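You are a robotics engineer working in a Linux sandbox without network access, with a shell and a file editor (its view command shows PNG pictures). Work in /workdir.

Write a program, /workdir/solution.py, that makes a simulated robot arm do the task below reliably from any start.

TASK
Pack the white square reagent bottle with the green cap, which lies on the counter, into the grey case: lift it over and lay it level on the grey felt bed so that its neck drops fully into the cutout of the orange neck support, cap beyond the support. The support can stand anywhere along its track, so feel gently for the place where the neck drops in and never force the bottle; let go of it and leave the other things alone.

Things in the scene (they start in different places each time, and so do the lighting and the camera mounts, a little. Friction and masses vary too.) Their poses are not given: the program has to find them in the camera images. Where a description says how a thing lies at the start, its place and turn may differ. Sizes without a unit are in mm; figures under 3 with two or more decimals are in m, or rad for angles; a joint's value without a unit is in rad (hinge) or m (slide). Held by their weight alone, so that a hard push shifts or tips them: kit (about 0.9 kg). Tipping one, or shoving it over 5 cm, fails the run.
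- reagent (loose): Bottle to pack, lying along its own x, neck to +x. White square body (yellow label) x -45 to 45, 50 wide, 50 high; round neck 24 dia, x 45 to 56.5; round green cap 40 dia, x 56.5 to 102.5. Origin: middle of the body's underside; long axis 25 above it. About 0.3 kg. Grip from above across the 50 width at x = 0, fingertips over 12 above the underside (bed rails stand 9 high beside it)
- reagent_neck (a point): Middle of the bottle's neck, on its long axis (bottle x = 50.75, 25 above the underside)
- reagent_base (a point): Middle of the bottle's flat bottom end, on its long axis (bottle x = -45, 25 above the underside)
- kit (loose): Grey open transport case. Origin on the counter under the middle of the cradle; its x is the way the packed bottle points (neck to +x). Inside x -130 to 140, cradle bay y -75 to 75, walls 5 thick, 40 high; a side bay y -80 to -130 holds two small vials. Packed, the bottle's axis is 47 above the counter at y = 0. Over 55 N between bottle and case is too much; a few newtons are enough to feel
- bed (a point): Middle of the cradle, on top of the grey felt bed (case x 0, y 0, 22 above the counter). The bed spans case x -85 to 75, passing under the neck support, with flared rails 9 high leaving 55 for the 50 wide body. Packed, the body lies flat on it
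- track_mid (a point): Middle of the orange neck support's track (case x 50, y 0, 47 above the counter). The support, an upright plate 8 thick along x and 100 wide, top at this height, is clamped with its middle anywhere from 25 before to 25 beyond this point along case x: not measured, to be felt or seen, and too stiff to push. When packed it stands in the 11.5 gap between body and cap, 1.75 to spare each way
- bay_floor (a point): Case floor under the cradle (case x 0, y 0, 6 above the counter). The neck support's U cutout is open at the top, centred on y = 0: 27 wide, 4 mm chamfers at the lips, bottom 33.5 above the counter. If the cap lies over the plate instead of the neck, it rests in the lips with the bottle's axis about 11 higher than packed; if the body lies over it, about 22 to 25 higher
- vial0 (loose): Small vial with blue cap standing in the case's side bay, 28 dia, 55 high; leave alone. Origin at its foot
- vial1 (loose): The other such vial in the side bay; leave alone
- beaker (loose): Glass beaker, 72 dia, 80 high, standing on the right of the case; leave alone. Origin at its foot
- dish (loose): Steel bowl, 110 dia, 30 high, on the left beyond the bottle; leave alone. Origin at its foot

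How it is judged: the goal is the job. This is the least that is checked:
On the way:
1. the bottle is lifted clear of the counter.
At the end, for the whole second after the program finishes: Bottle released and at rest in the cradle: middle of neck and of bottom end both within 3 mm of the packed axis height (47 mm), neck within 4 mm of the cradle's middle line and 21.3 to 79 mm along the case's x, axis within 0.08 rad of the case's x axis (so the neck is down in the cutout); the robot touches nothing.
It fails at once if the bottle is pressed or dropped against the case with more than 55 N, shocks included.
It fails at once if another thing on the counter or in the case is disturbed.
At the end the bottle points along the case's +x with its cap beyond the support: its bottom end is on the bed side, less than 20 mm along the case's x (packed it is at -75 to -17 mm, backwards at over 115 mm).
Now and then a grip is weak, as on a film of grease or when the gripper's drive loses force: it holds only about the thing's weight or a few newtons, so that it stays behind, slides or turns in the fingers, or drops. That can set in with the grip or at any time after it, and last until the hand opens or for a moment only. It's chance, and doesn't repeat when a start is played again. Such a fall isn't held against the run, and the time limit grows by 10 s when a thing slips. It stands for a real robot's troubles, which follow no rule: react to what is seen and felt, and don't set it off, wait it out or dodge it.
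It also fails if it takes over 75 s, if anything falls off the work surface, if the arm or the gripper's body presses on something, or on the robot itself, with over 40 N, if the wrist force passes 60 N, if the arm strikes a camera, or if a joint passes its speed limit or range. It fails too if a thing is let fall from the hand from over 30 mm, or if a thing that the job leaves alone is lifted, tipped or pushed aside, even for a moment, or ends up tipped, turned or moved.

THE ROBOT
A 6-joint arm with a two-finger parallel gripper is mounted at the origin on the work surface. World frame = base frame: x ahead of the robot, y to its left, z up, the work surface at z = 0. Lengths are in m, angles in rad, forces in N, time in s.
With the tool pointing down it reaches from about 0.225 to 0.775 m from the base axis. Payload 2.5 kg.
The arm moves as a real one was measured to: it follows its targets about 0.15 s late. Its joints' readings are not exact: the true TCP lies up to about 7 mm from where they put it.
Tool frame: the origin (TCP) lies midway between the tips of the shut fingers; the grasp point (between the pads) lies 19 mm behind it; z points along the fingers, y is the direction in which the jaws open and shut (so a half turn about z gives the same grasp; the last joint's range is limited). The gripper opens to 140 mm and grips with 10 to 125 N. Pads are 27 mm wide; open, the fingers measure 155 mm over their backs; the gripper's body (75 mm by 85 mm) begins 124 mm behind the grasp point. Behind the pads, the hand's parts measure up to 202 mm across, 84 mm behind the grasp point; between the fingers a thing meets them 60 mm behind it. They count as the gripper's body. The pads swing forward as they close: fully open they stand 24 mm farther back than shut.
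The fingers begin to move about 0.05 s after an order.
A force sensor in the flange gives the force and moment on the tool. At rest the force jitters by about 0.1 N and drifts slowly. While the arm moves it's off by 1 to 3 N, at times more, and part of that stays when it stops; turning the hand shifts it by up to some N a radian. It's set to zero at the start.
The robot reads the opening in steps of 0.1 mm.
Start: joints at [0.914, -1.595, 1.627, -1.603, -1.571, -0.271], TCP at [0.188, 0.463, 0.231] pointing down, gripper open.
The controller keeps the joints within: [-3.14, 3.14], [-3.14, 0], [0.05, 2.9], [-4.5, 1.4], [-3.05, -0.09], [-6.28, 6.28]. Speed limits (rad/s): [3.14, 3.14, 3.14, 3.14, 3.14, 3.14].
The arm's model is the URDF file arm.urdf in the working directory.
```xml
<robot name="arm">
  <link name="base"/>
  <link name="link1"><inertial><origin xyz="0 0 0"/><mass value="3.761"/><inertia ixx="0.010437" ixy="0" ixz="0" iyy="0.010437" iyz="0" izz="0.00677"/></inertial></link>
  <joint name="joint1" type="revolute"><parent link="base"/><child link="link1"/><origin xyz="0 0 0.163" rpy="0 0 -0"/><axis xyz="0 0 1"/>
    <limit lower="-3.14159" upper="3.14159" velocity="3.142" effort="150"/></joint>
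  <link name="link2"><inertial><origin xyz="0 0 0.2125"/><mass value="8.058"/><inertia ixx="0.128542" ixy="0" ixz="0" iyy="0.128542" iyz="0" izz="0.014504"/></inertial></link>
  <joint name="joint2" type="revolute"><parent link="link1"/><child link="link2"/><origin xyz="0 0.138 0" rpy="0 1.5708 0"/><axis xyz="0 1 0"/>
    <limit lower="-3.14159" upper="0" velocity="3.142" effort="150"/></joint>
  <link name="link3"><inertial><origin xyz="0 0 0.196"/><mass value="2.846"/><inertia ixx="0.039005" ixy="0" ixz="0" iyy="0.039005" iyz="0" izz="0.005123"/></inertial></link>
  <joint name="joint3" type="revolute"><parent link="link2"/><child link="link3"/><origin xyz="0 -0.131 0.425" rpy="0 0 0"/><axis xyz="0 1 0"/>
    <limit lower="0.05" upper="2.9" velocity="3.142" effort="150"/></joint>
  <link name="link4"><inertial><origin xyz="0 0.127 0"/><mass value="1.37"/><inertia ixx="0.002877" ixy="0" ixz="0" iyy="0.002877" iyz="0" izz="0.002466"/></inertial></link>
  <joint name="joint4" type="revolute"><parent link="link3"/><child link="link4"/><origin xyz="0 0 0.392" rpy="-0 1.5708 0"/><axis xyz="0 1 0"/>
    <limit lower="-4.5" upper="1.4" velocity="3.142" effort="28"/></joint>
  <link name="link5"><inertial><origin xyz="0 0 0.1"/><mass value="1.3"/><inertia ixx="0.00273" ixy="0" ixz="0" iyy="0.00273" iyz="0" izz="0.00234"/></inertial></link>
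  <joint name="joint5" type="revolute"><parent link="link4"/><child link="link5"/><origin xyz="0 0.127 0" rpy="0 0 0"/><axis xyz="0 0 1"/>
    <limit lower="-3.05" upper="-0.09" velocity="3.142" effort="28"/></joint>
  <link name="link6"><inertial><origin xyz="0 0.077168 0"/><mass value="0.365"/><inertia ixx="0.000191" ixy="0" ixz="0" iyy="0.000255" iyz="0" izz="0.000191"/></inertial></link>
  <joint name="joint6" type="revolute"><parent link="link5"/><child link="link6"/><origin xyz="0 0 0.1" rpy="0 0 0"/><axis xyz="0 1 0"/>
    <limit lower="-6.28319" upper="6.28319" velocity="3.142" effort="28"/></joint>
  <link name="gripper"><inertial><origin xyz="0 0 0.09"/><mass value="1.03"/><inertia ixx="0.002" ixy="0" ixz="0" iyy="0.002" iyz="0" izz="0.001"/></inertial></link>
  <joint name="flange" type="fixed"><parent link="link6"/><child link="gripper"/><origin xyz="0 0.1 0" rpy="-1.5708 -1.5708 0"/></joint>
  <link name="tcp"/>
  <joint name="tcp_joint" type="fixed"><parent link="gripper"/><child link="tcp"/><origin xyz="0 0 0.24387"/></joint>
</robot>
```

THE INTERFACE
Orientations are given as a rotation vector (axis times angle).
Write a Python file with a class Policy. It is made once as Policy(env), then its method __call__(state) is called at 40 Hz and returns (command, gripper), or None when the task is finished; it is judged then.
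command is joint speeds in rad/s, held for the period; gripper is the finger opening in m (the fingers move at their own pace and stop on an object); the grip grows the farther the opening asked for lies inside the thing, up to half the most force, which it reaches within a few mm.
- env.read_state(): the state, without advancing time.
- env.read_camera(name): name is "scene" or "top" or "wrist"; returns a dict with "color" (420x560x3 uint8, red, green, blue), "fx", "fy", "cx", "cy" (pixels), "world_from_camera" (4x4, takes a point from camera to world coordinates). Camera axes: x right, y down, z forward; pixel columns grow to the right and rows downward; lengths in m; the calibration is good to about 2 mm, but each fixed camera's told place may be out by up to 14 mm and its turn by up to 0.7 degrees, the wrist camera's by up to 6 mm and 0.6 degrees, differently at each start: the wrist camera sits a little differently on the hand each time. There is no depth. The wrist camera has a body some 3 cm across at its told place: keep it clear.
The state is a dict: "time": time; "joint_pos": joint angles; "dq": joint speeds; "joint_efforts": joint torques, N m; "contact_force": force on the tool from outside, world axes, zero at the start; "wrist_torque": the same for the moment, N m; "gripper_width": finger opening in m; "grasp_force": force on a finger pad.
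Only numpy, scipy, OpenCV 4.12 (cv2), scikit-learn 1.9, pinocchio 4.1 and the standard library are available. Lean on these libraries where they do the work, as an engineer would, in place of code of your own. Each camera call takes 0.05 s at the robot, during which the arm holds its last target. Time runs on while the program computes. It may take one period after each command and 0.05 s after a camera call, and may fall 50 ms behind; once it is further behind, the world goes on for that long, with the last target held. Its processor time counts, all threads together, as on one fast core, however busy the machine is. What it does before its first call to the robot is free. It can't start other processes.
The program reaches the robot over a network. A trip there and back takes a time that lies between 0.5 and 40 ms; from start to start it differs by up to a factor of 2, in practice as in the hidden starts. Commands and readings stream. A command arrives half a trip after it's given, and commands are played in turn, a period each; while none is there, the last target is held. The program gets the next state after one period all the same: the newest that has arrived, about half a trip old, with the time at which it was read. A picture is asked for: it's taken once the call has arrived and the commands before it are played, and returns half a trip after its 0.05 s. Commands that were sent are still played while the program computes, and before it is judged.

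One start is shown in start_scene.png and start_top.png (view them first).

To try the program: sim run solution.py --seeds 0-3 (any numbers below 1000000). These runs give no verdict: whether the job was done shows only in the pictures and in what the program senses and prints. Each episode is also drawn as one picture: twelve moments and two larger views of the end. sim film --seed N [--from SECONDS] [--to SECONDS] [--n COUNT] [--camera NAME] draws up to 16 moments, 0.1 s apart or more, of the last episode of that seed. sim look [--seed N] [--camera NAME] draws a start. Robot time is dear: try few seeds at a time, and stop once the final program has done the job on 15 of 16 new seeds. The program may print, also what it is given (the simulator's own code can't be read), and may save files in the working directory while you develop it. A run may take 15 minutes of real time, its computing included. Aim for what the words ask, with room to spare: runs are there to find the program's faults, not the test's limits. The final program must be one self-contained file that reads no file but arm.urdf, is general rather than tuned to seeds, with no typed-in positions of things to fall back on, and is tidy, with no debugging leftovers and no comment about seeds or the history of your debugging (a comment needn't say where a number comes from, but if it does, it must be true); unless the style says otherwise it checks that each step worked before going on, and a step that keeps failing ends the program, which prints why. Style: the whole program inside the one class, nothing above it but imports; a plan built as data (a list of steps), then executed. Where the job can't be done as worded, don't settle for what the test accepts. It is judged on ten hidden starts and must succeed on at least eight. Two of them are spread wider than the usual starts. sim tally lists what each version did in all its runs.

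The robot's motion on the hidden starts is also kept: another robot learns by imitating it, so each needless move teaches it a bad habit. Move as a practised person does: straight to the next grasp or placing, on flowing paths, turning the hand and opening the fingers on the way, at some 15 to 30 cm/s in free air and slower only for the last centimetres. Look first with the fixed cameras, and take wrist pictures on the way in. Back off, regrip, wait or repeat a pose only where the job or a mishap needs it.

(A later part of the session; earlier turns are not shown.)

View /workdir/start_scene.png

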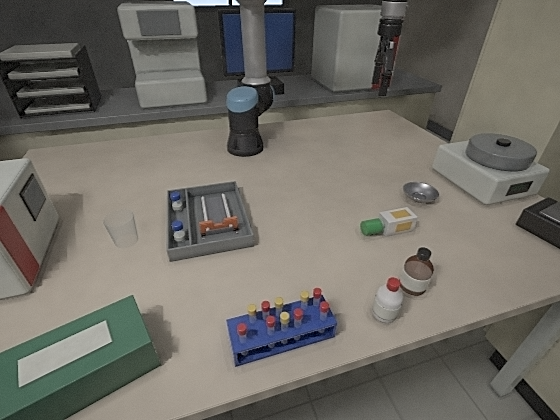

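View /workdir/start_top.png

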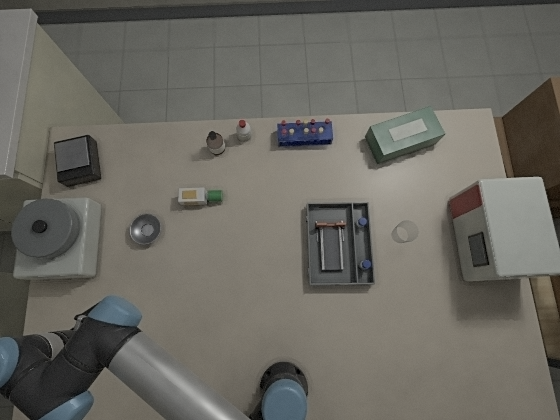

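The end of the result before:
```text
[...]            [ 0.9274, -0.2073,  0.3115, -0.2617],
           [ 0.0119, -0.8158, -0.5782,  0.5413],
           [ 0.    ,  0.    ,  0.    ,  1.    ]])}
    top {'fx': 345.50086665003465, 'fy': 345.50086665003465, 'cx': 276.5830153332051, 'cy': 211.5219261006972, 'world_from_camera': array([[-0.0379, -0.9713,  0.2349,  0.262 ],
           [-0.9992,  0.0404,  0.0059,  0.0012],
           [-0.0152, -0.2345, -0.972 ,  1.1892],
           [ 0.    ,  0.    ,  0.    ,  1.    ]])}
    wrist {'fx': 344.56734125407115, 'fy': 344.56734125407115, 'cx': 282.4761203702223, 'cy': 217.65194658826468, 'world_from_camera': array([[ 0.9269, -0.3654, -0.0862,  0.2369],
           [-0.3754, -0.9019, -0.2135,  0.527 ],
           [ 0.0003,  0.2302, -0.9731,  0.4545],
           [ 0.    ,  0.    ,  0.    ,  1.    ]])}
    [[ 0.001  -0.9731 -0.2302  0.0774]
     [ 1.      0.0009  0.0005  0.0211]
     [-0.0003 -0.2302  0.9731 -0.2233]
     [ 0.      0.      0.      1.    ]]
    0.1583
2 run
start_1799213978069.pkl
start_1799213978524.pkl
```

```bash
cd /workdir; cat > t.py <<'E'
import pickle,glob,cv2,numpy as np
rows=[]
for f in sorted(glob.glob('d/start_*')):
    st,c=pickle.load(open(f,'rb')); row=[]
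    for n in('top','scene'):
        k=c[n];K=np.array([[k['fx'],0,k['cx']],[0,k['fy'],k['cy']],[0,0,1]]);T=np.linalg.inv(k['world_from_camera'])
        # rectify at z=.045
        A=np.array([[0,-.001,.75],[-.001,0,.45],[0,0,.045],[0,0,1]])
        H=K@T[:3]@A
        im=cv2.warpPerspective(k['color'],H,(800,450),flags=cv2.WARP_INVERSE_MAP|cv2.INTER_CUBIC)
        row.append(im[...,::-1])
    rows.append(np.hstack(row))
cv2.imwrite('m.png',np.vstack(rows))
E
python t.py
```

View /workdir/m.png

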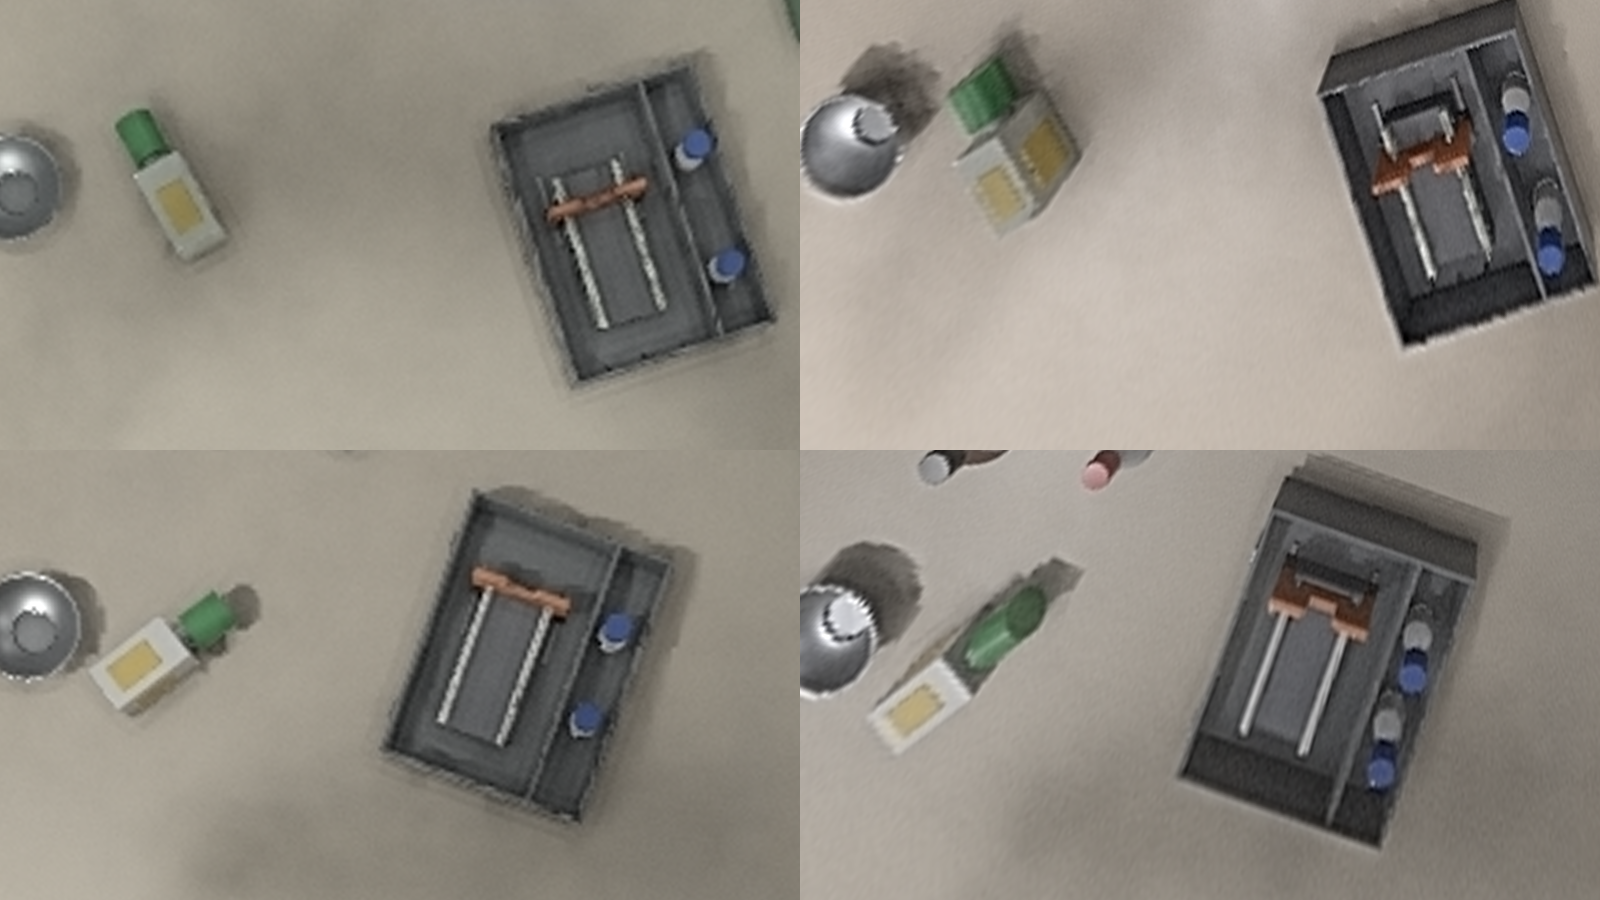

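```bash
cd /workdir; cat > probe2.py <<'E'
import numpy as np, pickle, time, pinocchio as pin, cv2
from scipy.spatial.transform import Rotation as R
class Policy:
    def __init__(s, env):
        s.env=env
        s.m=pin.buildModelFromUrdf('arm.urdf'); s.d=s.m.createData(); s.f=s.m.getFrameId('tcp')
        s.st=env.read_state(); s.q=np.array(s.st['joint_pos']); s.g=.14
        T=s.fk(s.q); s.p=np.r_[T[:3,3],np.arctan2(T[1,0],T[0,0])]
        s.pics=[]; s.log=[]; s.gen=s.run()
    def fk(s,q):
        pin.framesForwardKinematics(s.m,s.d,np.array(q)); return s.d.oMf[s.f].homogeneous.copy()
    def ik(s,p):
        M=pin.SE3(R.from_euler('xz',[np.pi,p[3]]).as_matrix(),p[:3].copy()); q=s.q.copy()
        for _ in range(3):
            e=pin.log6(pin.SE3(s.fk(q)).actInv(M)).vector
            q+=np.linalg.solve(pin.computeFrameJacobian(s.m,s.d,q,s.f),e)
        return q
    def pic(s,n,tag):
        c=s.env.read_camera(n); s.pics.append((n,tag,c,s.env.read_state())); return c
    def move(s,p,T,tag,every=0):
        p0=s.p.copy(); n=int(T*40)
        for i in range(1,n+1):
            u=i/n; s.p=p0+(np.array(p)-p0)*(10*u**3-15*u**4+6*u**5)
            q=s.ik(s.p); v=(q-s.q)*40; s.q=q
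            yield v,s.g
            if every and i%every==0: s.pic('wrist',tag)
    def blob(s,c,lo,hi,z):
        hsv=cv2.cvtColor(c['color'],cv2.COLOR_RGB2HSV); m=cv2.inRange(hsv,lo,hi)
        v,u=np.nonzero(m); T=c['world_from_camera']
        d=np.c_[(u-c['cx'])/c['fx'],(v-c['cy'])/c['fy'],np.ones(len(u))]@T[:3,:3].T
        P=T[:3,3]+d*((z-T[2,3])/d[:,2])[:,None]
        return P[:,:2]
    def run(s):
        c=s.pic('top','start'); s.pic('scene','start'); s.pic('wrist','start')
        G=s.blob(c,(45,90,40),(80,255,255),.035); G=G[(G[:,0]<.72)&(G[:,1]>-.05)&(G[:,1]<.5)&(G[:,0]>.3)]; g=np.median(G,0)
        Y=s.blob(c,(17,95,90),(30,255,255),.05); Y=Y[np.linalg.norm(Y-g,axis=1)<.12]; y=np.median(Y,0)
        O=s.blob(c,(4,120,80),(14,255,255),.045); O=O[(O[:,0]<.7)&(abs(O[:,1]+.1)<.25)]; o=O.mean(0)
        a=np.linalg.svd(O-o,full_matrices=False)[2][1]; a*=np.sign(a[0]); ky=np.arctan2(a[1],a[0])
        by=np.arctan2(*(g-y)[::-1]); print(g,y,o,ky,by)
        s.g=.09
        yield from s.move([*y,.13,by],2.2,'reach',11)
        yield from s.move(s.p,.4,'',); c=s.pic('wrist','above')
        G=s.blob(c,(45,90,30),(80,255,255),.035); g=np.median(G,0)
        Y=s.blob(c,(17,110,90),(30,255,255),.05); y=np.median(Y,0); by=np.arctan2(*(g-y)[::-1]); print(g,y,by)
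        yield from s.move([*y,.07,by],.8,'down',11)
        yield from s.move([*y,.022,by],.8,'down',11)
        yield from s.move(s.p,.3,''); s.pic('wrist','pre'); s.g=.04
        yield from s.move(s.p,1.,''); s.pic('wrist','grip')
        yield from s.move([*y,.12,by],.8,'lift',16)
        yield from s.move([*(o-.05075*a),.11,ky],2.,'carry',11)
        yield from s.move(s.p,.4,''); s.pic('wrist','over'); s.pic('top','over'); s.pic('scene','over')
        yield from s.move([*(o-.05075*a),.08,ky],.6,'')
        yield from s.move(s.p,.4,''); s.pic('wrist','low')
        pickle.dump((s.pics,s.log),open(f'd/run_{int(time.time()*1000)}.pkl','wb'))
    def __call__(s,st):
        s.st=st; s.log.append((st,s.q.copy(),s.g)); return next(s.gen,None)
E
sim run probe2.py --seeds 0-1
cat > mont.py <<'E'
import pickle,glob,cv2,numpy as np,sys
f=sorted(glob.glob('d/run_*'))[int(sys.argv[1])]
P,L=pickle.load(open(f,'rb'))
I=[]
for i,(n,t,c,st) in enumerate(P):
    im=c['color'][...,::-1].copy(); cv2.putText(im,f'{i} {t}',(5,25),0,.9,(0,0,255),2); I.append(cv2.resize(im,(336,252),interpolation=cv2.INTER_AREA))
while len(I)%6: I.append(I[0]*0)
cv2.imwrite('m.png',np.vstack([np.hstack(I[i:i+6]) for i in range(0,len(I),6)]))
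E
python mont.py 0
```

View /workdir/m.png

```text
seed 0: stopped at 0.15 s: the program stopped with an error, or used up its computing time (0.15 s)
  peaks (forces smoothed over 0.04 s; joint_speed as a share of its limit): {'wrist_N': 0.02, 'joint_speed': 0.0}
  printed:
    /workdir/probe2.py:37: RuntimeWarning: Mean of empty slice.
      O=s.blob(c,(4,120,80),(14,255,255),.045); O=O[(O[:,0]<.7)&(abs(O[:,1]+.1)<.25)]; o=O.mean(0)
    numpy/_core/_methods.py:136: RuntimeWarning: invalid value encountered in divide
      ret = um.true_divide(
    Traceback (most recent call last):
      File "/workdir/probe2.py", line 56, in __call__
        s.st=st; s.log.append((st,s.q.copy(),s.g)); return next(s.gen,None)
                                                           ~~~~^^^^^^^^^^^^
      File "/workdir/probe2.py", line 38, in run
        a=np.linalg.svd(O-o,full_matrices=False)[2][1]; a*=np.sign(a[0]); ky=np.arctan2(a[1],a[0])
          ~~~~~~~~~~~~~~~~~~~~~~~~~~~~~~~~~~~~~~~~~^^^
    IndexError: index 1 is out of bounds for axis 0 with size 0
seed 1: stopped at 0.16 s: the program stopped with an error, or used up its computing time (0.16 s)
  peaks (forces smoothed over 0.04 s; joint_speed as a share of its limit): {'wrist_N': 0.02, 'joint_speed': 0.0}
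  printed:
    /workdir/probe2.py:37: RuntimeWarning: Mean of empty slice.
      O=s.blob(c,(4,120,80),(14,255,255),.045); O=O[(O[:,0]<.7)&(abs(O[:,1]+.1)<.25)]; o=O.mean(0)
    numpy/_core/_methods.py:136: RuntimeWarning: invalid value encountered in divide
      ret = um.true_divide(
    Traceback (most recent call last):
      File "/workdir/probe2.py", line 56, in __call__
        s.st=st; s.log.append((st,s.q.copy(),s.g)); return next(s.gen,None)
                                                           ~~~~^^^^^^^^^^^^
      File "/workdir/probe2.py", line 38, in run
        a=np.linalg.svd(O-o,full_matrices=False)[2][1]; a*=np.sign(a[0]); ky=np.arctan2(a[1],a[0])
          ~~~~~~~~~~~~~~~~~~~~~~~~~~~~~~~~~~~~~~~~~^^^
    IndexError: index 1 is out of bounds for axis 0 with size 0
2 run
Traceback (most recent call last):
  File "/workdir/mont.py", line 2, in <module>
    f=sorted(glob.glob('d/run_*'))[int(sys.argv[1])]
      ~~~~~~~~~~~~~~~~~~~~~~~~~~~~^^^^^^^^^^^^^^^^^^
IndexError: list index out of range
```

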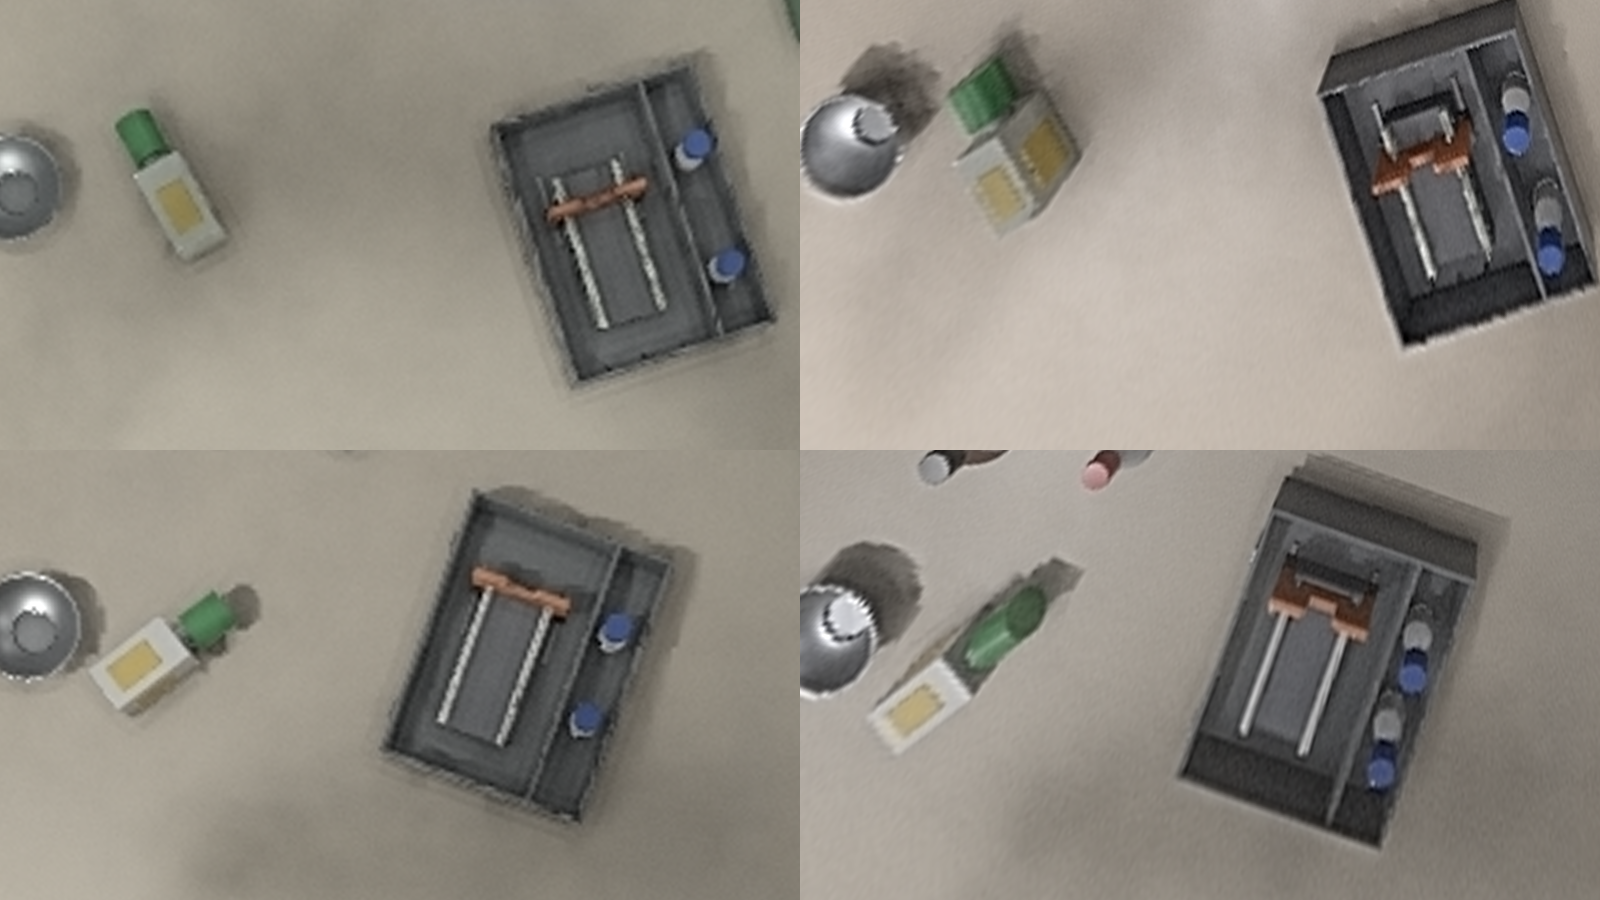

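```bash
cd /workdir; cat > t.py <<'E'
import pickle,glob,cv2,numpy as np
for f in sorted(glob.glob('d/start_*')):
    st,c=pickle.load(open(f,'rb'))
    k=c['top'];K=np.array([[k['fx'],0,k['cx']],[0,k['fy'],k['cy']],[0,0,1]]);T=np.linalg.inv(k['world_from_camera'])
    A=np.array([[0,-.001,.75],[-.001,0,.45],[0,0,.045],[0,0,1]])
    im=cv2.warpPerspective(k['color'],K@T[:3]@A,(800,450),flags=cv2.WARP_INVERSE_MAP)
    h=cv2.cvtColor(im,cv2.COLOR_RGB2HSV)
    pts=[(560,210),(630,188),(140,135),(182,205),(697,143),(350,300),(160,175)] if f==sorted(glob.glob('d/start_*'))[0] else [(490,128),(555,152),(205,168),(133,213),(618,180),(350,300),(150,187)]
    print([(h[y,x].tolist(),im[y,x].tolist()) for x,y in pts])
E
python t.py
```

```text
[([10, 76, 150], [150, 120, 105]), ([10, 86, 140], [140, 109, 93]), ([64, 92, 116], [74, 116, 80]), ([24, 107, 140], [140, 129, 81]), ([111, 125, 137], [70, 89, 137]), ([21, 30, 169], [169, 163, 149]), ([38, 21, 149], [146, 149, 137])]
[([10, 86, 163], [163, 127, 108]), ([11, 90, 153], [153, 118, 99]), ([64, 89, 132], [86, 132, 92]), ([23, 108, 180], [180, 162, 104]), ([112, 120, 128], [68, 84, 128]), ([20, 31, 149], [149, 143, 131]), ([25, 18, 188], [188, 186, 175])]
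```

```bash
cd /workdir; sed -i 's/(4,120,80),(14,255,255)/(3,70,80),(14,255,255)/; s/(45,90,40)/(45,60,40)/; s/(17,95,90)/(18,85,90)/; s/(45,90,30)/(45,60,30)/; s/(17,110,90)/(18,100,70)/' probe2.py; sim run probe2.py --seeds 0-1;python mont.py 0
```

View /workdir/m.png

```text
seed 0: ran (12.58 s)
  peaks (forces smoothed over 0.04 s; joint_speed as a share of its limit): {'wrist_N': 7.58, 'joint_speed': 0.39}
  printed:
    [0.58203899 0.24592805] [0.53261616 0.31501219] [ 0.60922554 -0.07020774] -0.3567451258446698 -0.949809021442823
    [0.5746151  0.25314516] [0.52166414 0.32098913] -0.9080707358210054
seed 1: ran (12.66 s, 0.05 s of it while the program computed)
  peaks (forces smoothed over 0.04 s; joint_speed as a share of its limit): {'wrist_N': 9.59, 'joint_speed': 0.24}
  printed:
    [0.61677452 0.31158817] [0.54294107 0.26862648] [ 0.5505125  -0.14577829] 0.3126751169006563 0.526984183858832
    [0.62702576 0.30283743] [0.55235005 0.25854164] 0.5353862982693134
seed 0 drawn, picture: /workdir/pics/film_6_0.png
seed 1 drawn, picture: /workdir/pics/film_6_1.png
2 run
```

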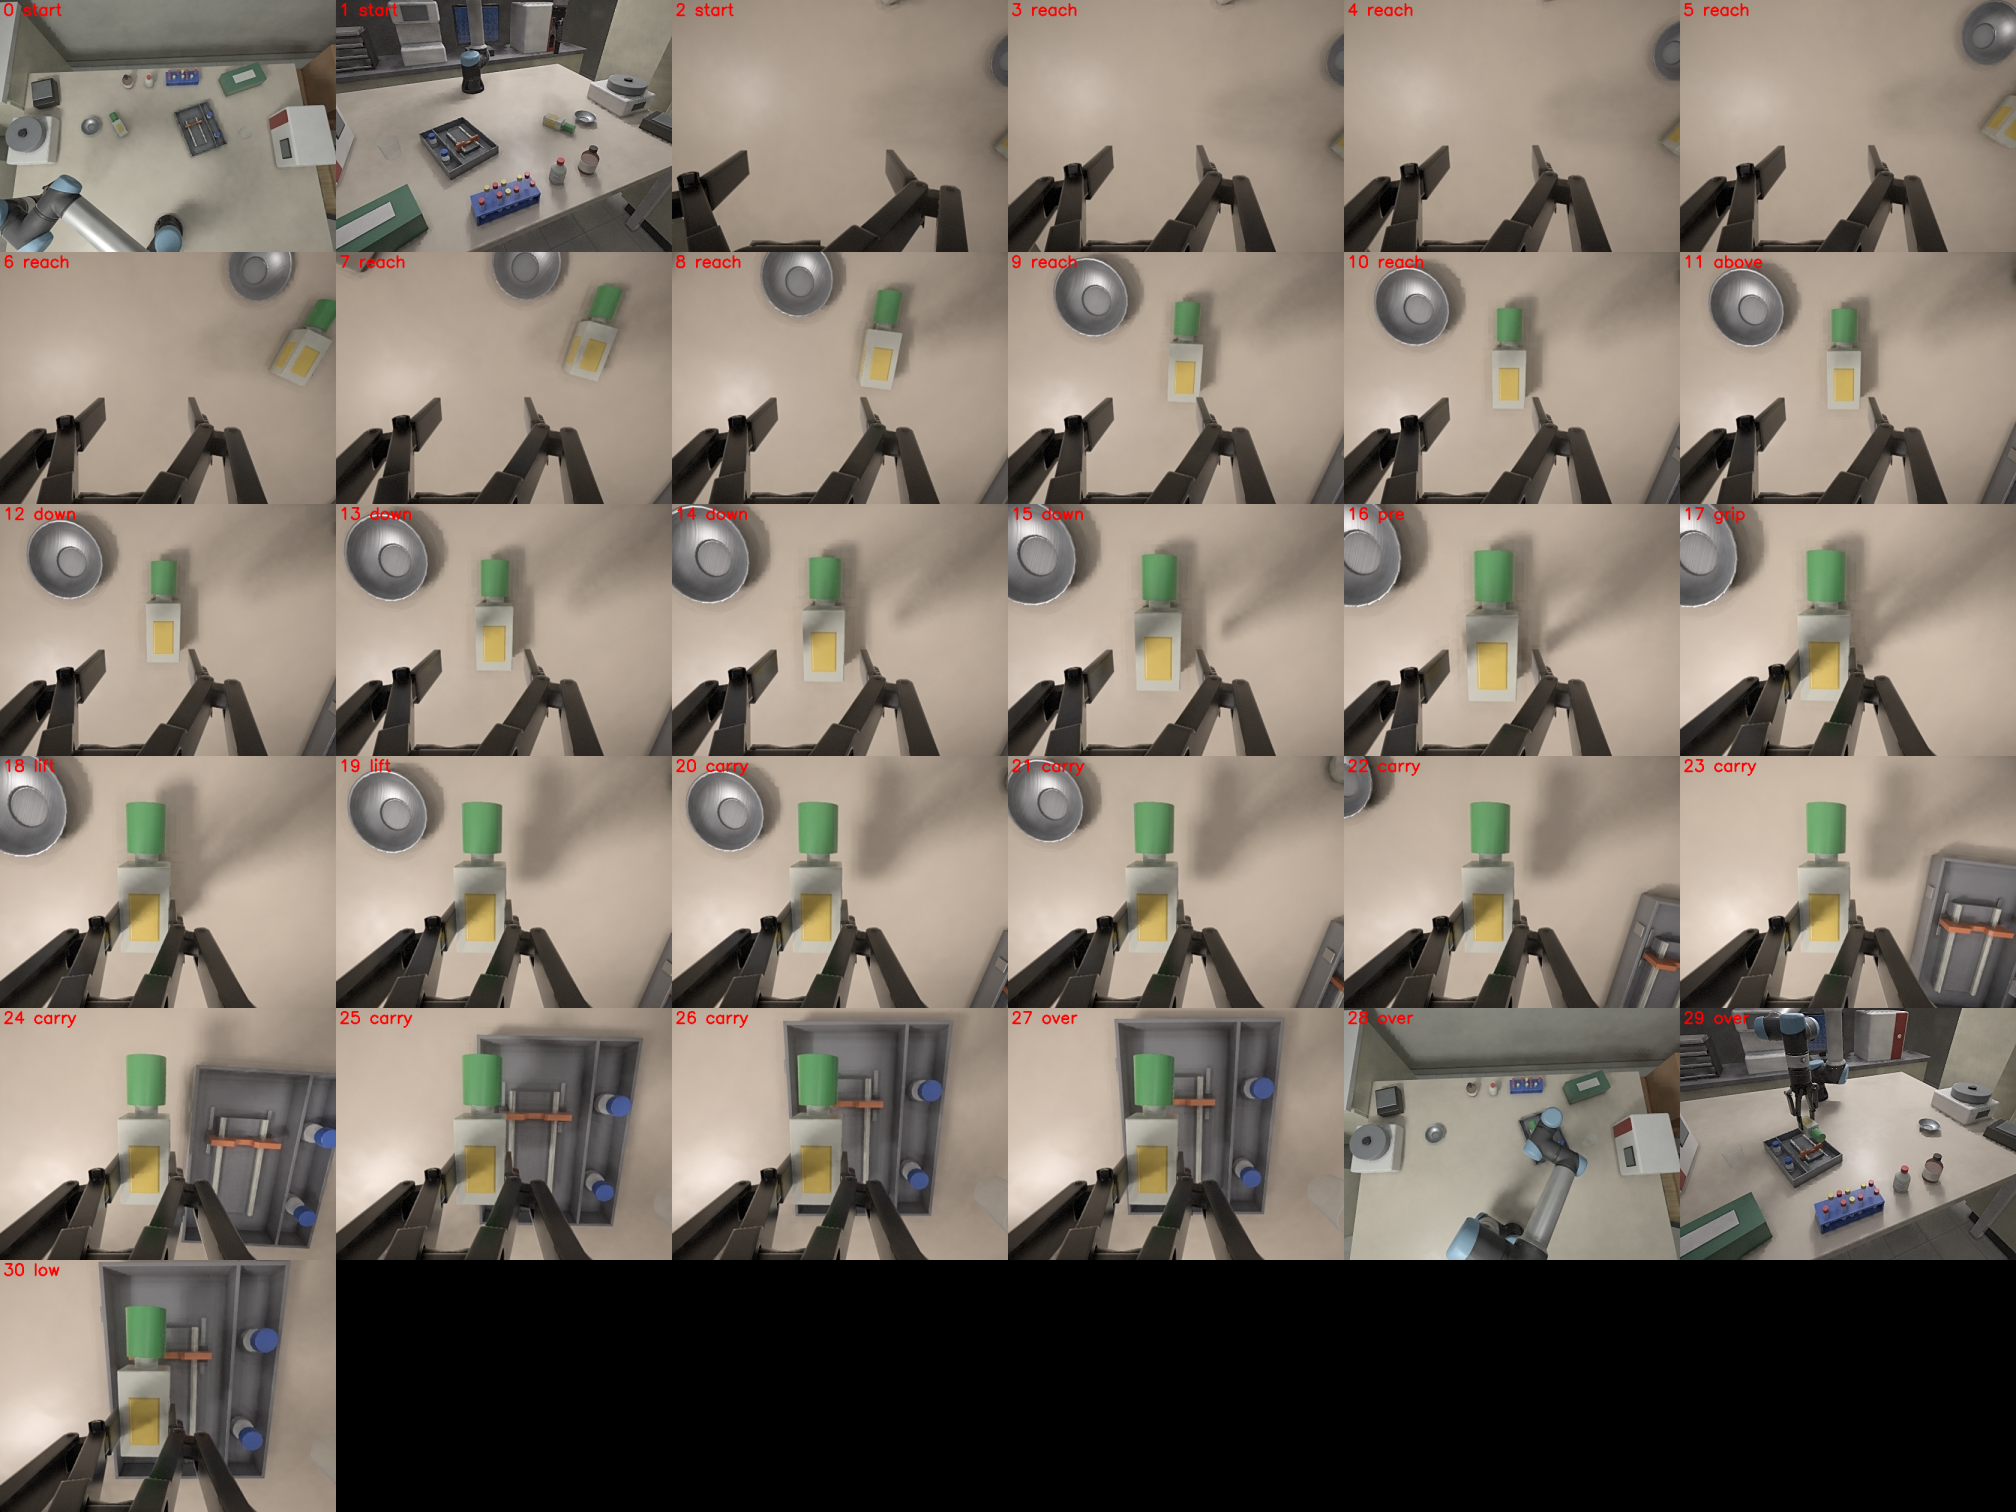

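```bash
cd /workdir; cat > t.py <<'E'
import pickle,glob,cv2,numpy as np
rows=[]
for f in sorted(glob.glob('d/run_*')):
    P,L=pickle.load(open(f,'rb'))
    a=P[24][2]['color'][60:400,290:560]; b=P[30][2]['color'][0:340,150:490]; c=P[11][2]['color'][0:340,190:370]
    rows.append(cv2.resize(np.hstack([a,b,c])[...,::-1],None,fx=2.4,fy=2.4,interpolation=cv2.INTER_CUBIC))
cv2.imwrite('m.png',np.vstack(rows))
np.set_printoptions(precision=3,suppress=True,linewidth=200)
for st,q,g in L[140::5]: print(round(st['time'],3),st['contact_force'],st['wrist_torque'],st['gripper_width'],round(st['grasp_force'],1),g)
E
python t.py
```

View /workdir/m.png

```text
4.217 [  5.451 -14.165   0.392] [-0.49  -0.189 -0.141] 0.089964 0.0 0.09
4.342 [  4.575 -14.421   0.03 ] [-0.485 -0.178 -0.128] 0.089964 0.0 0.09
4.517 [  4.777 -14.324   0.498] [-0.496 -0.17  -0.137] 0.089964 0.0 0.09
4.642 [  5.464 -14.451   0.39 ] [-0.507 -0.159 -0.141] 0.089964 0.0 0.09
4.817 [  5.001 -14.419  -0.696] [-0.501 -0.166 -0.152] 0.089964 0.0 0.09
4.942 [  5.133 -13.884   0.301] [-0.475 -0.166 -0.15 ] 0.089964 0.0 0.09
5.067 [  5.117 -14.628  -0.326] [-0.489 -0.185 -0.144] 0.089964 0.0 0.09
5.192 [  4.559 -14.784   0.494] [-0.512 -0.165 -0.13 ] 0.089964 0.0 0.09
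5.317 [  4.592 -14.543   0.457] [-0.493 -0.176 -0.145] 0.089964 0.0 0.09
5.492 [  4.978 -14.527   0.469] [-0.481 -0.18  -0.146] 0.073899 0.0 0.04
5.617 [  5.336 -12.315  -0.455] [-0.125 -0.181 -0.156] 0.047838000000000006 63.9 0.04
5.742 [  4.726 -13.969   4.635] [-0.533  0.056 -0.141] 0.047838000000000006 64.6 0.04
5.867 [  4.501 -14.005   4.747] [-0.534  0.06  -0.157] 0.047838000000000006 64.6 0.04
5.992 [  4.562 -13.763   4.317] [-0.532  0.059 -0.145] 0.047838000000000006 64.6 0.04
6.117 [  4.534 -14.067   4.484] [-0.516  0.066 -0.139] 0.047838000000000006 64.6 0.04
6.242 [  4.383 -13.677   4.418] [-0.535  0.04  -0.136] 0.047838000000000006 64.6 0.04
6.367 [  4.43  -14.109   4.609] [-0.548  0.066 -0.134] 0.047838000000000006 64.6 0.04
6.542 [  5.837 -13.61    0.04 ] [-0.303 -0.489 -0.121] 0.047838000000000006 64.1 0.04
6.667 [  5.453 -14.104  -5.513] [-0.378 -0.111 -0.131] 0.047838000000000006 63.7 0.04
6.792 [  4.649 -14.553  -5.821] [-0.393 -0.105 -0.135] 0.047838000000000006 63.7 0.04
6.967 [  4.645 -14.347  -5.272] [-0.392 -0.091 -0.135] 0.047838000000000006 63.7 0.04
7.092 [  4.226 -13.575  -3.372] [-0.394 -0.128 -0.134] 0.047838000000000006 63.7 0.04
7.217 [  4.653 -13.532  -3.208] [-0.39  -0.13  -0.132] 0.047838000000000006 63.7 0.04
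7.392 [  4.881 -14.123  -3.419] [-0.41  -0.12  -0.144] 0.047838000000000006 63.7 0.04
7.517 [  5.346 -13.878  -4.345] [-0.353 -0.138 -0.145] 0.047838000000000006 63.7 0.04
7.7 [  5.002 -13.491  -4.37 ] [-0.37  -0.145 -0.126] 0.047838000000000006 63.7 0.04
7.825 [  4.916 -12.264  -4.209] [-0.215 -0.102 -0.125] 0.047838000000000006 63.7 0.04
8.0 [  4.588 -15.286  -3.836] [-0.687 -0.175 -0.137] 0.047838000000000006 63.7 0.04
8.125 [  4.234 -11.447  -3.335] [-0.084 -0.096 -0.124] 0.047838000000000006 63.7 0.04
8.25 [  5.734 -12.925  -3.848] [-0.202 -0.118 -0.137] 0.047838000000000006 63.7 0.04
8.425 [  5.585 -11.354  -3.182] [-0.064 -0.121 -0.132] 0.047838000000000006 63.7 0.04
8.55 [  6.219 -12.168  -4.363] [-0.249 -0.137 -0.128] 0.047838000000000006 63.7 0.04
8.725 [  7.178 -10.153  -3.008] [-0.135 -0.112 -0.131] 0.047838000000000006 63.7 0.04
8.85 [  5.316 -10.285  -5.202] [-0.293 -0.158 -0.129] 0.047838000000000006 63.7 0.04
9.025 [  6.501 -11.15   -3.192] [-0.354 -0.152 -0.123] 0.047838000000000006 63.7 0.04
9.15 [  7.391 -10.145  -3.493] [-0.346 -0.176 -0.103] 0.047838000000000006 63.7 0.04
9.325 [  7.429 -10.809  -4.188] [-0.556 -0.199 -0.11 ] 0.047838000000000006 63.7 0.04
9.45 [ 7.031 -9.969 -3.533] [-0.373 -0.196 -0.113] 0.047838000000000006 63.7 0.04
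9.625 [ 7.639 -9.938 -3.628] [-0.389 -0.184 -0.115] 0.047838000000000006 63.7 0.04
9.75 [  6.755 -10.294  -4.113] [-0.327 -0.167 -0.11 ] 0.047838000000000006 63.7 0.04
9.875 [ 6.932 -9.693 -3.901] [-0.313 -0.175 -0.107] 0.047838000000000006 63.7 0.04
10.0 [  7.015 -10.004  -3.726] [-0.326 -0.174 -0.109] 0.047838000000000006 63.7 0.04
10.283 [ 7.149 -9.641 -3.697] [-0.318 -0.171 -0.107] 0.047838000000000006 63.7 0.04
10.408 [ 6.544 -9.543 -3.184] [-0.319 -0.181 -0.108] 0.047838000000000006 63.7 0.04
10.533 [  7.048 -10.047  -2.879] [-0.321 -0.168 -0.116] 0.047838000000000006 63.7 0.04
10.658 [  7.846 -10.794  -3.188] [-0.322 -0.18  -0.117] 0.047838000000000006 63.7 0.04
10.783 [  6.239 -10.416  -3.953] [-0.298 -0.182 -0.103] 0.047838000000000006 63.7 0.04
10.908 [ 7.539 -9.905 -4.296] [-0.303 -0.152 -0.088] 0.047838000000000006 63.7 0.04
11.033 [ 7.019 -9.995 -4.046] [-0.308 -0.181 -0.116] 0.047838000000000006 63.7 0.04
11.158 [ 6.578 -9.884 -4.039] [-0.304 -0.178 -0.115] 0.047838000000000006 63.7 0.04
```

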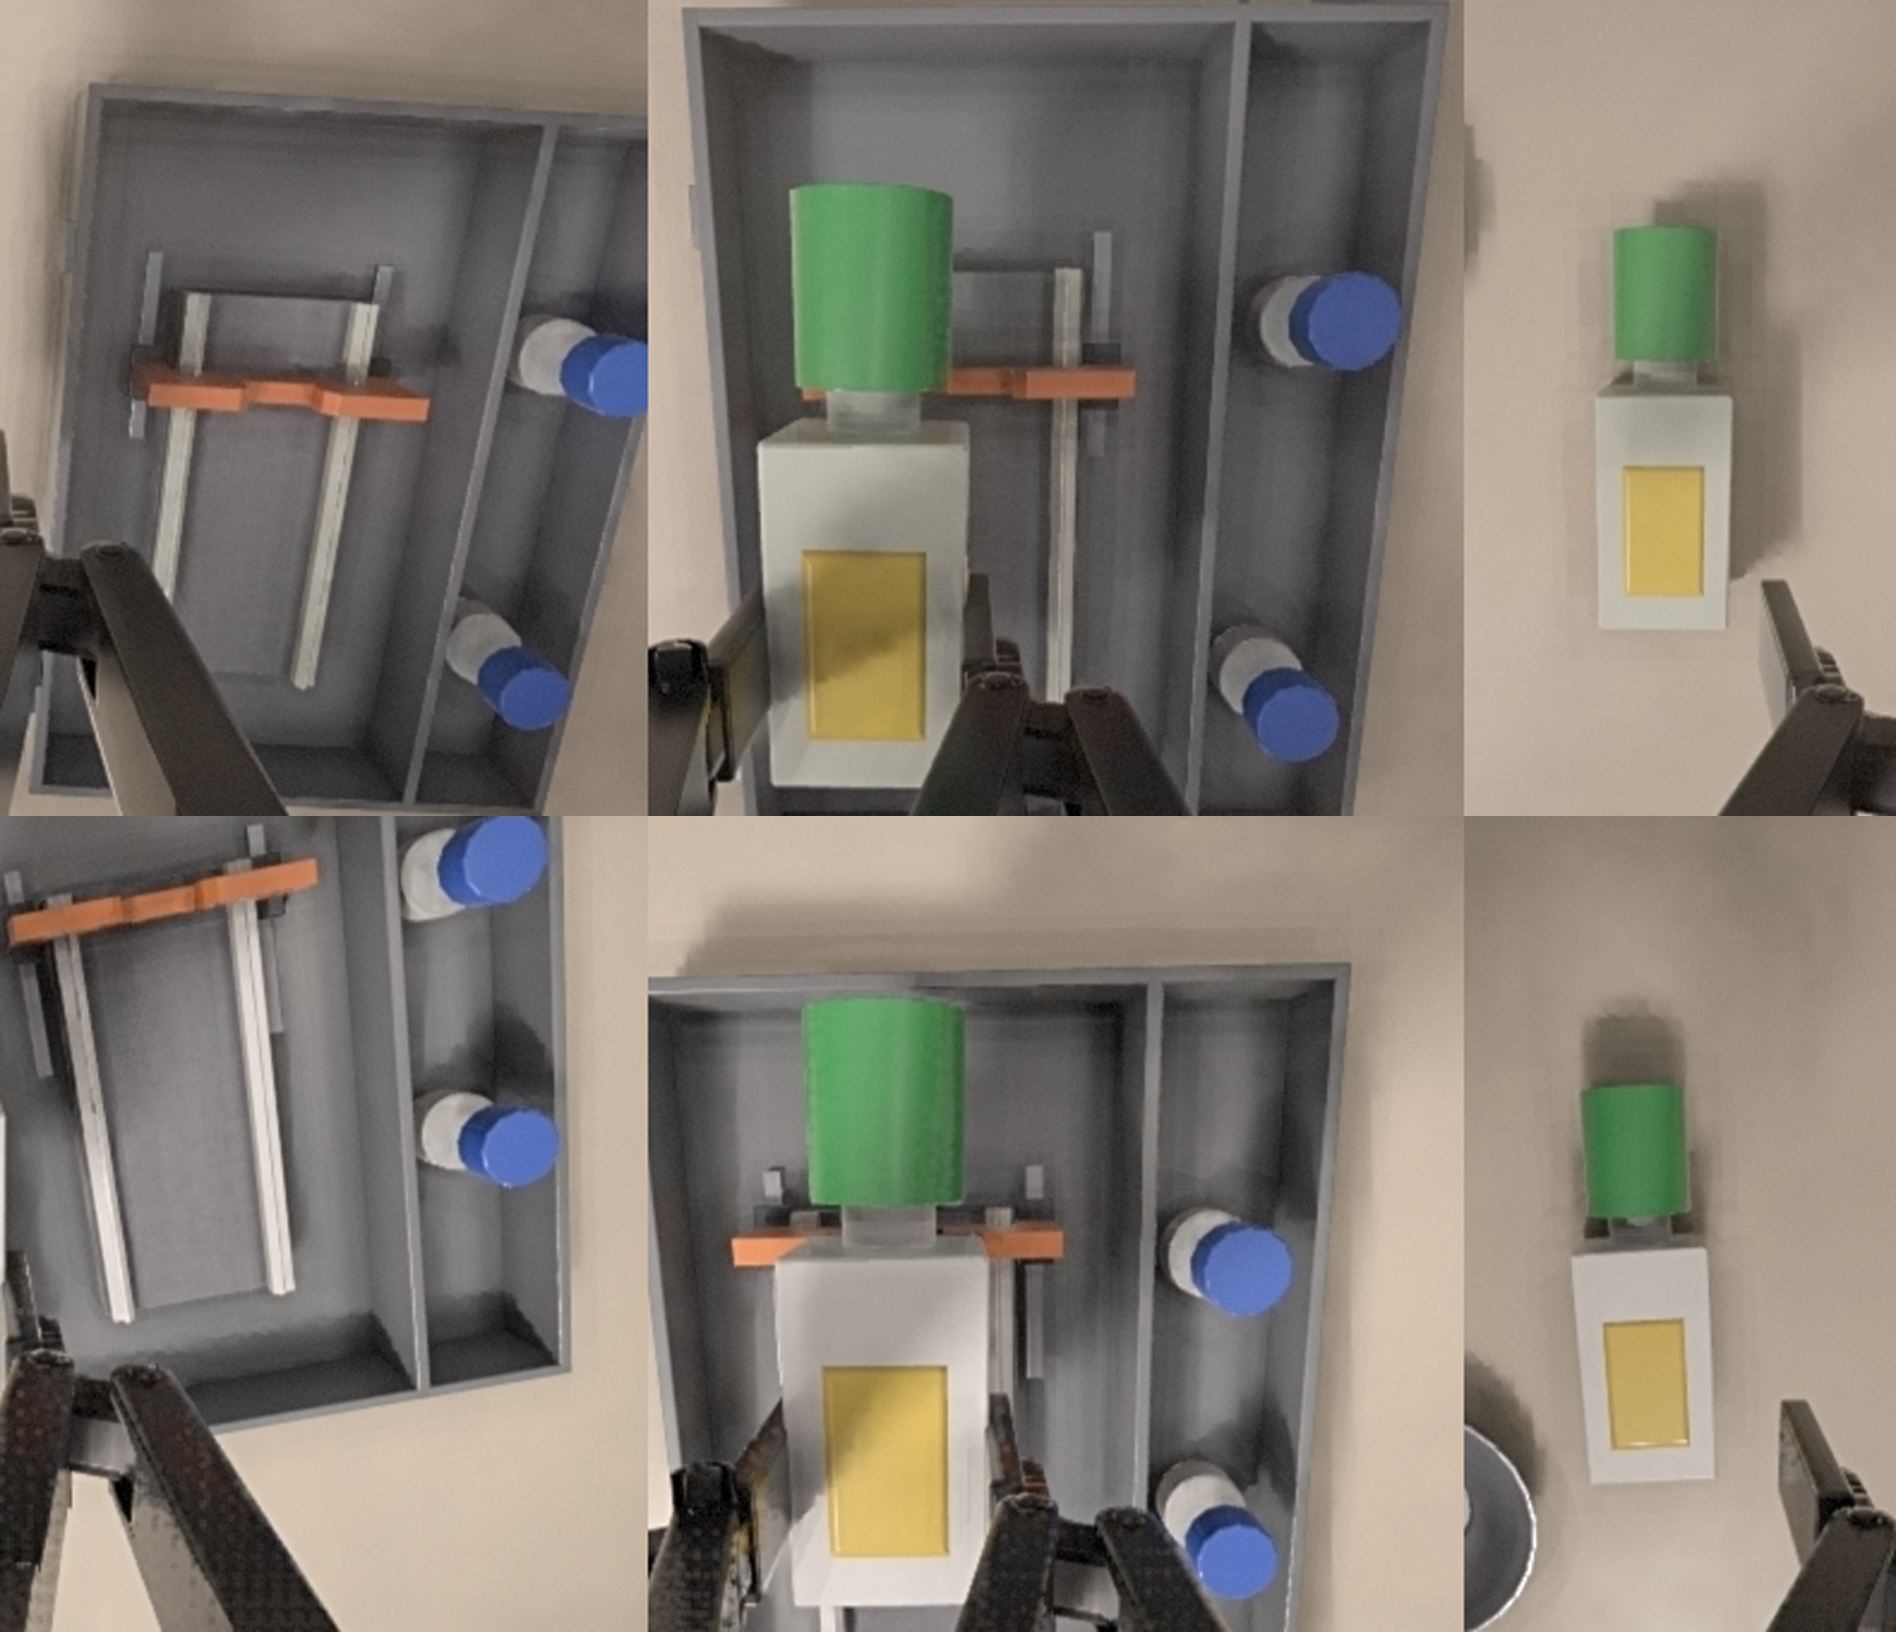

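```bash
cd /workdir; cat > t.py <<'E'
import pickle,glob,cv2,numpy as np
f=sorted(glob.glob('d/run_*'))[1]
P,L=pickle.load(open(f,'rb'))
np.set_printoptions(precision=4,suppress=True,linewidth=200)
for i in list(range(22,60))+list(range(80,106,2)):
    st,q,g=L[i]; print(i,round(st['time'],3),'cmdv %.2f'%((L[i+1][1][5]-q[5])*40),'dq %.2f'%st['dq'][5],'err',(q-st['joint_pos'])[[0,1,2,5]])
print(np.std([l[0]['contact_force'] for l in L[185:215]],0))
E
python t.py; python -c "import matplotlib"
```

View /workdir/pics/film_6_0.png

```text
22 0.75 cmdv 0.69 dq 0.42 err [-0.0395  0.0024  0.0115  0.0734]
23 0.833 cmdv 0.73 dq 0.38 err [-0.0283  0.0021  0.0079  0.0532]
24 0.858 cmdv 0.77 dq 0.34 err [-0.033   0.0028  0.0088  0.0627]
25 0.883 cmdv 0.81 dq 0.38 err [-0.0382  0.0037  0.0098  0.073 ]
26 0.908 cmdv 0.85 dq 0.44 err [-0.0433  0.0048  0.0107  0.0831]
27 0.933 cmdv 0.89 dq 0.51 err [-0.0481  0.0059  0.0113  0.0925]
28 0.958 cmdv 0.93 dq 0.58 err [-0.0524  0.0072  0.0118  0.1011]
29 0.983 cmdv 0.97 dq 0.64 err [-0.0562  0.0085  0.0119  0.1091]
30 1.008 cmdv 1.00 dq 0.70 err [-0.0596  0.0099  0.0118  0.1164]
31 1.033 cmdv 1.04 dq 0.75 err [-0.0625  0.0113  0.0116  0.1233]
32 1.058 cmdv 1.07 dq 0.80 err [-0.0652  0.0129  0.0112  0.1296]
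33 1.083 cmdv 1.10 dq 0.85 err [-0.0675  0.0144  0.0105  0.1356]
34 1.158 cmdv 1.13 dq 0.74 err [-0.0481  0.0115  0.0065  0.0986]
35 1.183 cmdv 1.16 dq 0.66 err [-0.0524  0.0136  0.0059  0.1094]
36 1.208 cmdv 1.18 dq 0.69 err [-0.0573  0.0161  0.0054  0.1214]
37 1.233 cmdv 1.20 dq 0.76 err [-0.062   0.0188  0.0047  0.1327]
38 1.258 cmdv 1.23 dq 0.84 err [-0.066   0.0214  0.0038  0.1427]
39 1.283 cmdv 1.25 dq 0.91 err [-0.0692  0.024   0.0027  0.1513]
40 1.308 cmdv 1.26 dq 0.98 err [-0.0717  0.0264  0.0014  0.1586]
41 1.333 cmdv 1.28 dq 1.04 err [-0.0734  0.0287 -0.0001  0.1648]
42 1.358 cmdv 1.29 dq 1.08 err [-0.0746  0.0309 -0.0017  0.17  ]
43 1.383 cmdv 1.30 dq 1.13 err [-0.0754  0.033  -0.0034  0.1744]
44 1.408 cmdv 1.31 dq 1.16 err [-0.0757  0.035  -0.0053  0.1782]
45 1.483 cmdv 1.31 dq 0.97 err [-0.0514  0.0257 -0.0056  0.1249]
46 1.508 cmdv 1.31 dq 0.85 err [-0.0541  0.0286 -0.0075  0.1351]
47 1.533 cmdv 1.31 dq 0.87 err [-0.0575  0.0321 -0.0097  0.1465]
48 1.558 cmdv 1.31 dq 0.94 err [-0.0606  0.0355 -0.0118  0.1566]
49 1.583 cmdv 1.30 dq 1.01 err [-0.0628  0.0386 -0.0139  0.1649]
50 1.608 cmdv 1.29 dq 1.07 err [-0.0643  0.0412 -0.016   0.1712]
51 1.633 cmdv 1.28 dq 1.13 err [-0.0649  0.0434 -0.018   0.1758]
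52 1.658 cmdv 1.27 dq 1.17 err [-0.065   0.0452 -0.0198  0.1789]
53 1.683 cmdv 1.25 dq 1.20 err [-0.0645  0.0466 -0.0216  0.1807]
54 1.708 cmdv 1.23 dq 1.22 err [-0.0636  0.0477 -0.0232  0.1815]
55 1.733 cmdv 1.20 dq 1.23 err [-0.0623  0.0485 -0.0247  0.1814]
56 1.808 cmdv 1.18 dq 0.98 err [-0.0407  0.0334 -0.0183  0.1229]
57 1.833 cmdv 1.15 dq 0.85 err [-0.0417  0.0356 -0.0205  0.1295]
58 1.858 cmdv 1.11 dq 0.85 err [-0.0432  0.0382 -0.0228  0.1369]
59 1.883 cmdv 1.08 dq 0.89 err [-0.0444  0.0406 -0.0249  0.1428]
80 2.508 cmdv 0.14 dq 0.26 err [-0.0079  0.0108 -0.0092  0.0335]
82 2.558 cmdv 0.08 dq 0.22 err [-0.0065  0.0089 -0.0077  0.0276]
84 2.608 cmdv 0.03 dq 0.18 err [-0.0049  0.0067 -0.0058  0.0207]
86 2.658 cmdv 0.01 dq 0.14 err [-0.0032  0.0045 -0.0039  0.014 ]
88 2.708 cmdv 0.00 dq 0.09 err [-0.0019  0.0026 -0.0023  0.0084]
90 2.808 cmdv 0.00 dq 0.03 err [-0.0005  0.0007 -0.0007  0.0026]
92 2.858 cmdv 0.00 dq 0.02 err [-0.0003  0.0004 -0.0004  0.0014]
94 2.908 cmdv 0.00 dq 0.01 err [-0.0001  0.0002 -0.0002  0.0008]
96 2.958 cmdv 0.00 dq 0.01 err [-0.0001  0.0001 -0.0001  0.0004]
98 3.008 cmdv 0.00 dq 0.00 err [-0.      0.     -0.      0.0002]
100 3.058 cmdv 0.00 dq 0.00 err [-0.      0.     -0.      0.0001]
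102 3.108 cmdv 0.00 dq 0.00 err [-0.      0.     -0.      0.0001]
104 3.158 cmdv -0.00 dq 0.00 err [-0.  0.  0.  0.]
[2.0222 1.2252 4.0316]
Traceback (most recent call last):
  File "<string>", line 1, in <module>
    import matplotlib
ModuleNotFoundError: No module named 'matplotlib'
```

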